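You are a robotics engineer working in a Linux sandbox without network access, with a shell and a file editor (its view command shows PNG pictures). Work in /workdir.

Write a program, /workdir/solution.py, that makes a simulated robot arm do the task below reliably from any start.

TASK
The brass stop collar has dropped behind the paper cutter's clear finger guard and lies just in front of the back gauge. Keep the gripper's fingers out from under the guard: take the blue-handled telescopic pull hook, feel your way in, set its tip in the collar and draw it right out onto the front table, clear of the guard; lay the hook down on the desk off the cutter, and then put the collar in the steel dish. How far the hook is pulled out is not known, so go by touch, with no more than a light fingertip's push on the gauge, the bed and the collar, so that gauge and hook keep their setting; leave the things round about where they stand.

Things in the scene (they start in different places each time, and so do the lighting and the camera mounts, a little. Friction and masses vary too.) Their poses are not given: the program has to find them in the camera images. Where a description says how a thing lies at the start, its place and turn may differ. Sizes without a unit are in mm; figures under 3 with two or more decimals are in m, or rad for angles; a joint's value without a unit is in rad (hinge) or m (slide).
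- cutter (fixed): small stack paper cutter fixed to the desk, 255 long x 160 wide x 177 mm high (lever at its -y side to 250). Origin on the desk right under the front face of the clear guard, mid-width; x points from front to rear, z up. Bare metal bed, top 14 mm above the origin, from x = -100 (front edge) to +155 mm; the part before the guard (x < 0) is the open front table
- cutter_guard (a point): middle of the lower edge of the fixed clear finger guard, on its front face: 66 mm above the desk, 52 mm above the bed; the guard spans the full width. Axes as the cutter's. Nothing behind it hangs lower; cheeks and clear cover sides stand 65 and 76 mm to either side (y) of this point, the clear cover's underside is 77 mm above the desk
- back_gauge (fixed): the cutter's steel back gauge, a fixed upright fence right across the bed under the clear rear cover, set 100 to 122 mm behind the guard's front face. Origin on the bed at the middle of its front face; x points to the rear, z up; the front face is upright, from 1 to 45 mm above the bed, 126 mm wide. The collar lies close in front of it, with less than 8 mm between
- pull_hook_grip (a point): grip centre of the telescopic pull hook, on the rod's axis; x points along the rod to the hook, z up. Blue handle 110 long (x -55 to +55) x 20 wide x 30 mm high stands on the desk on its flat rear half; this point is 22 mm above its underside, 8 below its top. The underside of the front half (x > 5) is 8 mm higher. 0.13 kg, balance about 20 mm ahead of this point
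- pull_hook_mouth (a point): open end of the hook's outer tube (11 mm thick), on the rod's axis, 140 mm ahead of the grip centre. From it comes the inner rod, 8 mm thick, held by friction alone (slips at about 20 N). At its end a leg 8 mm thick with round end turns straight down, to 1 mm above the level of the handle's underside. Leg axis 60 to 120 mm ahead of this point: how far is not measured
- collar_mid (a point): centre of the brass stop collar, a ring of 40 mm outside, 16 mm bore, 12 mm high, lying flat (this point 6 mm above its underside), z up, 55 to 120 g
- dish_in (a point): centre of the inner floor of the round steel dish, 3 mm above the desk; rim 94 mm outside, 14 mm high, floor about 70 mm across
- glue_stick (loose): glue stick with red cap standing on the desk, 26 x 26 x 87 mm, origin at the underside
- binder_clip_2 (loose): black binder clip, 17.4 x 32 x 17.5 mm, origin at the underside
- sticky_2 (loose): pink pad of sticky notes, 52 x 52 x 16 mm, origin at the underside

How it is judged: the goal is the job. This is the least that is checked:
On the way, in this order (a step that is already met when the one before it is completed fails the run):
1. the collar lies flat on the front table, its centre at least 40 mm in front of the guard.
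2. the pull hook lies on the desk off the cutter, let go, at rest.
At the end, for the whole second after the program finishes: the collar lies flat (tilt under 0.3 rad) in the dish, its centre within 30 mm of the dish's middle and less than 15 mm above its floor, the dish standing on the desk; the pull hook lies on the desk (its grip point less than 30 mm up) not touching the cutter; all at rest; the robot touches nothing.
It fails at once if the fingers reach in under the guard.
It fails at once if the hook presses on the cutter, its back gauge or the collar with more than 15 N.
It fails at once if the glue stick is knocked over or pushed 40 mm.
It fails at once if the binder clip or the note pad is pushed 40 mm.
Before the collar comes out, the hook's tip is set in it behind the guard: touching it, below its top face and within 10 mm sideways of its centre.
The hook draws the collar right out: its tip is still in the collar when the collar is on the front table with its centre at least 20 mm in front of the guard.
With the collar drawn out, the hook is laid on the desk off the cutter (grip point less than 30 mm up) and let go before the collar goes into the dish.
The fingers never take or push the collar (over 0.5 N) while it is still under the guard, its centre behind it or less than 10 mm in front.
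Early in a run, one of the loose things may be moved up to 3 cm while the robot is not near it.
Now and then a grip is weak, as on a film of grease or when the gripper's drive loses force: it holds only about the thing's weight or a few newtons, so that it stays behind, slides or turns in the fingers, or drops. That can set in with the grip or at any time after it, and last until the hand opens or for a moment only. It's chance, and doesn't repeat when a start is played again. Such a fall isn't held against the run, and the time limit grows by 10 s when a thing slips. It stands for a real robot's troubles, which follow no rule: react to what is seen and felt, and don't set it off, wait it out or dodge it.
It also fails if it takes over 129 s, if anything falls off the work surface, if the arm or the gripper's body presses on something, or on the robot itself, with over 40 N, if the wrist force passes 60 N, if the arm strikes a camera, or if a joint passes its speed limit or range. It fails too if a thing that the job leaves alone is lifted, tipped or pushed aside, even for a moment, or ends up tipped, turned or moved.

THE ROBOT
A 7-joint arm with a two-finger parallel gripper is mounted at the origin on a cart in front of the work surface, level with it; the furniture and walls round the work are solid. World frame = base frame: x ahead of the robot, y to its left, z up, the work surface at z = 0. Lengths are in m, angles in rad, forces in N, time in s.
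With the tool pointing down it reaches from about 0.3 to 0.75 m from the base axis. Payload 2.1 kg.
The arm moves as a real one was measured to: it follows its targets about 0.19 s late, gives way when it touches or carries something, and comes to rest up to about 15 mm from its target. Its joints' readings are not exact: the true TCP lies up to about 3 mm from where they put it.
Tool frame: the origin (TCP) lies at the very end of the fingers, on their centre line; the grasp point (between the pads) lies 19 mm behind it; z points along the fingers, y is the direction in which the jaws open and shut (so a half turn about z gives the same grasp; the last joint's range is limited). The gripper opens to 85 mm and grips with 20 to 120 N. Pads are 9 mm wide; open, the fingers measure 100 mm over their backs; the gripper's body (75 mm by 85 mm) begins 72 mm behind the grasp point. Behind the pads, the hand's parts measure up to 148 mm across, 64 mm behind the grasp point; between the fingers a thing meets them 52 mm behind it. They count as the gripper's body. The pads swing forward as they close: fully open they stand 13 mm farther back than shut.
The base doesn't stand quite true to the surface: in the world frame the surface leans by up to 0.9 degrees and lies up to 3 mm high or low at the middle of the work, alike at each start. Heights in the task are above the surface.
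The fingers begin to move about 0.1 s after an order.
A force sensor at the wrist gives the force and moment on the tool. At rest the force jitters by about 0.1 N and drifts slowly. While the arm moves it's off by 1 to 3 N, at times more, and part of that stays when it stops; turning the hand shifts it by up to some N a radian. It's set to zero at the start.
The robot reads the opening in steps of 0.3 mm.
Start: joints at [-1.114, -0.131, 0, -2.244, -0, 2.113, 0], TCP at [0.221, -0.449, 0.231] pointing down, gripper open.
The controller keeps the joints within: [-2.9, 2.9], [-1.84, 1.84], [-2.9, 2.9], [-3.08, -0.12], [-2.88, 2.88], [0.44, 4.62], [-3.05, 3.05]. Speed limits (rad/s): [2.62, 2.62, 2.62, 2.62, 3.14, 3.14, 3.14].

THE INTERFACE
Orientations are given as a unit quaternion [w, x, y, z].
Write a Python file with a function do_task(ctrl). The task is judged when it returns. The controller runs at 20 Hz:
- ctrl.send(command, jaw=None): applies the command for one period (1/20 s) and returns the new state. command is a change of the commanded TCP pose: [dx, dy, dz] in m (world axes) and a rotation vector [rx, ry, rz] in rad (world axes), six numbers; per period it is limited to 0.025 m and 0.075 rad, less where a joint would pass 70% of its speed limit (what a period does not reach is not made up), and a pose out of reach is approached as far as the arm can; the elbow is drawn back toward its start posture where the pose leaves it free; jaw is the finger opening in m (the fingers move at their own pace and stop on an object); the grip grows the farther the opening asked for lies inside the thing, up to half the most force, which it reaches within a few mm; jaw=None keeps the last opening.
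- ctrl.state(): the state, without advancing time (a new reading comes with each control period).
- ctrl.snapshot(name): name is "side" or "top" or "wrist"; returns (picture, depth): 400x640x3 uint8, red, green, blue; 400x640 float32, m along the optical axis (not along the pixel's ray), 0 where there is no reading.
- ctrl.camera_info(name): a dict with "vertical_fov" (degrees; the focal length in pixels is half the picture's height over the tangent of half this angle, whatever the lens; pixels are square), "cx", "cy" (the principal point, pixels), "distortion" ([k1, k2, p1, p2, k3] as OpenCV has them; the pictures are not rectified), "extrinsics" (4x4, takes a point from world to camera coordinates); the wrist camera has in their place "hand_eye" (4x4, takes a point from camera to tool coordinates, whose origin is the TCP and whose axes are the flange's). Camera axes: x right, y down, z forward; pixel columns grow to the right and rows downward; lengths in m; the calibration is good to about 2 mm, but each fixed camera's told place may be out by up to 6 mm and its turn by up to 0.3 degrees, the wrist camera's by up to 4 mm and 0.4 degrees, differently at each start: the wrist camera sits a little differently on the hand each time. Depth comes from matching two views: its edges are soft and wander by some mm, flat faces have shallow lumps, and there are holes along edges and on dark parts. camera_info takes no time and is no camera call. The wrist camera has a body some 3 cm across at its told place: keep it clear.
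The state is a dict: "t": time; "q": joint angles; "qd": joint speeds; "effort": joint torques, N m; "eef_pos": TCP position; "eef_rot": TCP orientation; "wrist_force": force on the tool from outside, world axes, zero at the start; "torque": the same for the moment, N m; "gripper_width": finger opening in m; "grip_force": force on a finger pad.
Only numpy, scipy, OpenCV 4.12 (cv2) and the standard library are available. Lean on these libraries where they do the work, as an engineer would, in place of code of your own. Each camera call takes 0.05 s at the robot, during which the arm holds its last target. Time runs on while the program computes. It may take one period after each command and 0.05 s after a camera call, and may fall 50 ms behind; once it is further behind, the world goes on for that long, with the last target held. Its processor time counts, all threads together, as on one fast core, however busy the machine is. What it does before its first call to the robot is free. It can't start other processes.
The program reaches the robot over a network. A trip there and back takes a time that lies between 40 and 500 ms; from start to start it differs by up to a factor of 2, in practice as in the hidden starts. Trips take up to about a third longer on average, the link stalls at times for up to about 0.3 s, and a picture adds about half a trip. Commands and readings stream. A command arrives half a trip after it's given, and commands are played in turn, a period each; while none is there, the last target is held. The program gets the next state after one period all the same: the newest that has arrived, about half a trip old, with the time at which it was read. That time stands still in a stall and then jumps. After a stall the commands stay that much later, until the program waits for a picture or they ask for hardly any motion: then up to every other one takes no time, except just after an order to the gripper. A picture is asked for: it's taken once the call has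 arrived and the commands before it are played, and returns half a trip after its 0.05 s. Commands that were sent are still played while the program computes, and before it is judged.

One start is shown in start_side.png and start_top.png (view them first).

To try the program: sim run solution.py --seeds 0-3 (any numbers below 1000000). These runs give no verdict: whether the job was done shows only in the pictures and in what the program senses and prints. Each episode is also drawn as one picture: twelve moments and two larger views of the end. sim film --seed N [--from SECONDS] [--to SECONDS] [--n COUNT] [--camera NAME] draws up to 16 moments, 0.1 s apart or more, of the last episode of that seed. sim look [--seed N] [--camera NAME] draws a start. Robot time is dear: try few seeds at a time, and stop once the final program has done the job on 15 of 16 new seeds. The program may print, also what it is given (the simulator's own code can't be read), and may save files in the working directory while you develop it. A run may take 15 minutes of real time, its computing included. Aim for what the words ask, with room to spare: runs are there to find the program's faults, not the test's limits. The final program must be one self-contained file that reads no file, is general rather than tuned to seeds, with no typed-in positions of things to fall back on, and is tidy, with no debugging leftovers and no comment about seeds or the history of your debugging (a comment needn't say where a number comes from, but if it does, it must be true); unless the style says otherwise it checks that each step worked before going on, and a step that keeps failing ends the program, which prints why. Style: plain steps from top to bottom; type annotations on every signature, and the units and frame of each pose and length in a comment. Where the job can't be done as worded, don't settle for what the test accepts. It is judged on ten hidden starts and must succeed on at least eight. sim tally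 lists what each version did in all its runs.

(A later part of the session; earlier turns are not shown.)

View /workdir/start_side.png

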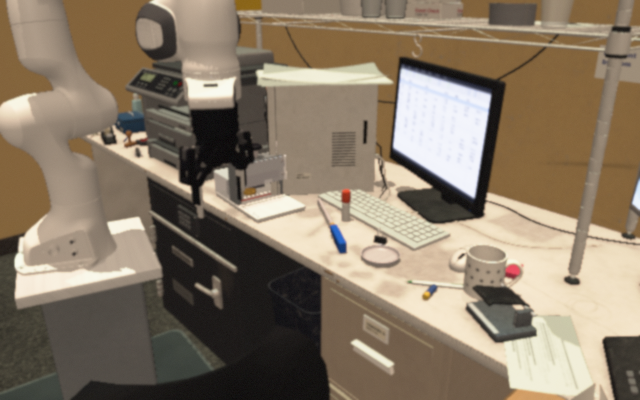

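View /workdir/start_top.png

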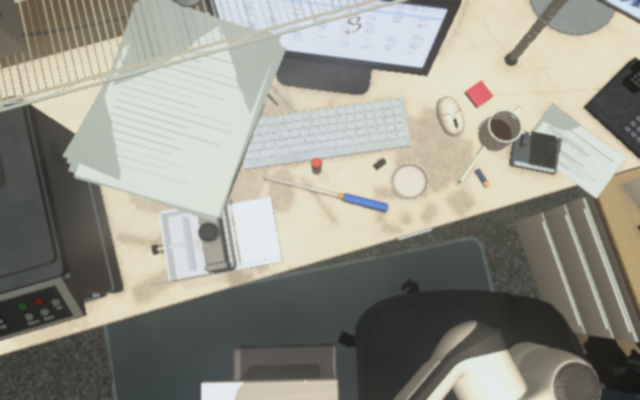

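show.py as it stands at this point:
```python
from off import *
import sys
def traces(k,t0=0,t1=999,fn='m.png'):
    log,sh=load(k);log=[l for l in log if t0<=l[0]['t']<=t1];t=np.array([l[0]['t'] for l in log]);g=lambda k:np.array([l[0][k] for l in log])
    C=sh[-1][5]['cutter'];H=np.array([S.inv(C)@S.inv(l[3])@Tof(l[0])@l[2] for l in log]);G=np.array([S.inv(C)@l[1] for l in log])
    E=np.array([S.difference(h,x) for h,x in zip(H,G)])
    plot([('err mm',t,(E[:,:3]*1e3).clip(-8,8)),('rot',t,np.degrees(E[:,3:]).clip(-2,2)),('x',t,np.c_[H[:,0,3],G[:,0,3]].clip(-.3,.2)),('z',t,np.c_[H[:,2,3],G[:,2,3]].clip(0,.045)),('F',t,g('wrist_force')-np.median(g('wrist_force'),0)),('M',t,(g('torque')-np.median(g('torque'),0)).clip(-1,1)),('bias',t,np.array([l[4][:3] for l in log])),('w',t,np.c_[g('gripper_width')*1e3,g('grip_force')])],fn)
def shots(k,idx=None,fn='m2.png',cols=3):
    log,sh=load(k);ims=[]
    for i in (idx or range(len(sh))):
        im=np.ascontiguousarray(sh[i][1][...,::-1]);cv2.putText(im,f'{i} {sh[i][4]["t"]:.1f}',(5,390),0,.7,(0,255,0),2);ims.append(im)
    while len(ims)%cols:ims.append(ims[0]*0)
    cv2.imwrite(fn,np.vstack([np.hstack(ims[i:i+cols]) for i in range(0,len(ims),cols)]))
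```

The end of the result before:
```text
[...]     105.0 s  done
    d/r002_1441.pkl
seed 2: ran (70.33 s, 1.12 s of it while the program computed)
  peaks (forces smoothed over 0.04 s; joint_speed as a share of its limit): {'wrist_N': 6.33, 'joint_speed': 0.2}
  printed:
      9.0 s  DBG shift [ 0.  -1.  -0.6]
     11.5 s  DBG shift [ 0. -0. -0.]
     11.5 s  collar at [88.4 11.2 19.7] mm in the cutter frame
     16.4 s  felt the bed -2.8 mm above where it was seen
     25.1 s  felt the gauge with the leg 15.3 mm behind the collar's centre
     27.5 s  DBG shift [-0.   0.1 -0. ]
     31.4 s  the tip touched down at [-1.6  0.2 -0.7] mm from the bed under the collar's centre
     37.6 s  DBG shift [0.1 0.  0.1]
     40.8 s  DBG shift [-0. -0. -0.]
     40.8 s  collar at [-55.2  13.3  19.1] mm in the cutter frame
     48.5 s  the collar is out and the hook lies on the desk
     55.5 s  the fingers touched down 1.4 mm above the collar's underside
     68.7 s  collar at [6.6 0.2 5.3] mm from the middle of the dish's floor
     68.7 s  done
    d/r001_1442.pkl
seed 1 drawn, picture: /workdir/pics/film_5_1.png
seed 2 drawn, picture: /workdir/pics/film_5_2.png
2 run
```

View /workdir/pics/film_5_1.png

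```bash
cd /workdir; python3 -c "
from show import *
traces(2,0,50);traces(1,0,70,'m3.png');shots(2,range(1,13))"
```

View /workdir/m.png

View /workdir/m3.png

View /workdir/m2.png

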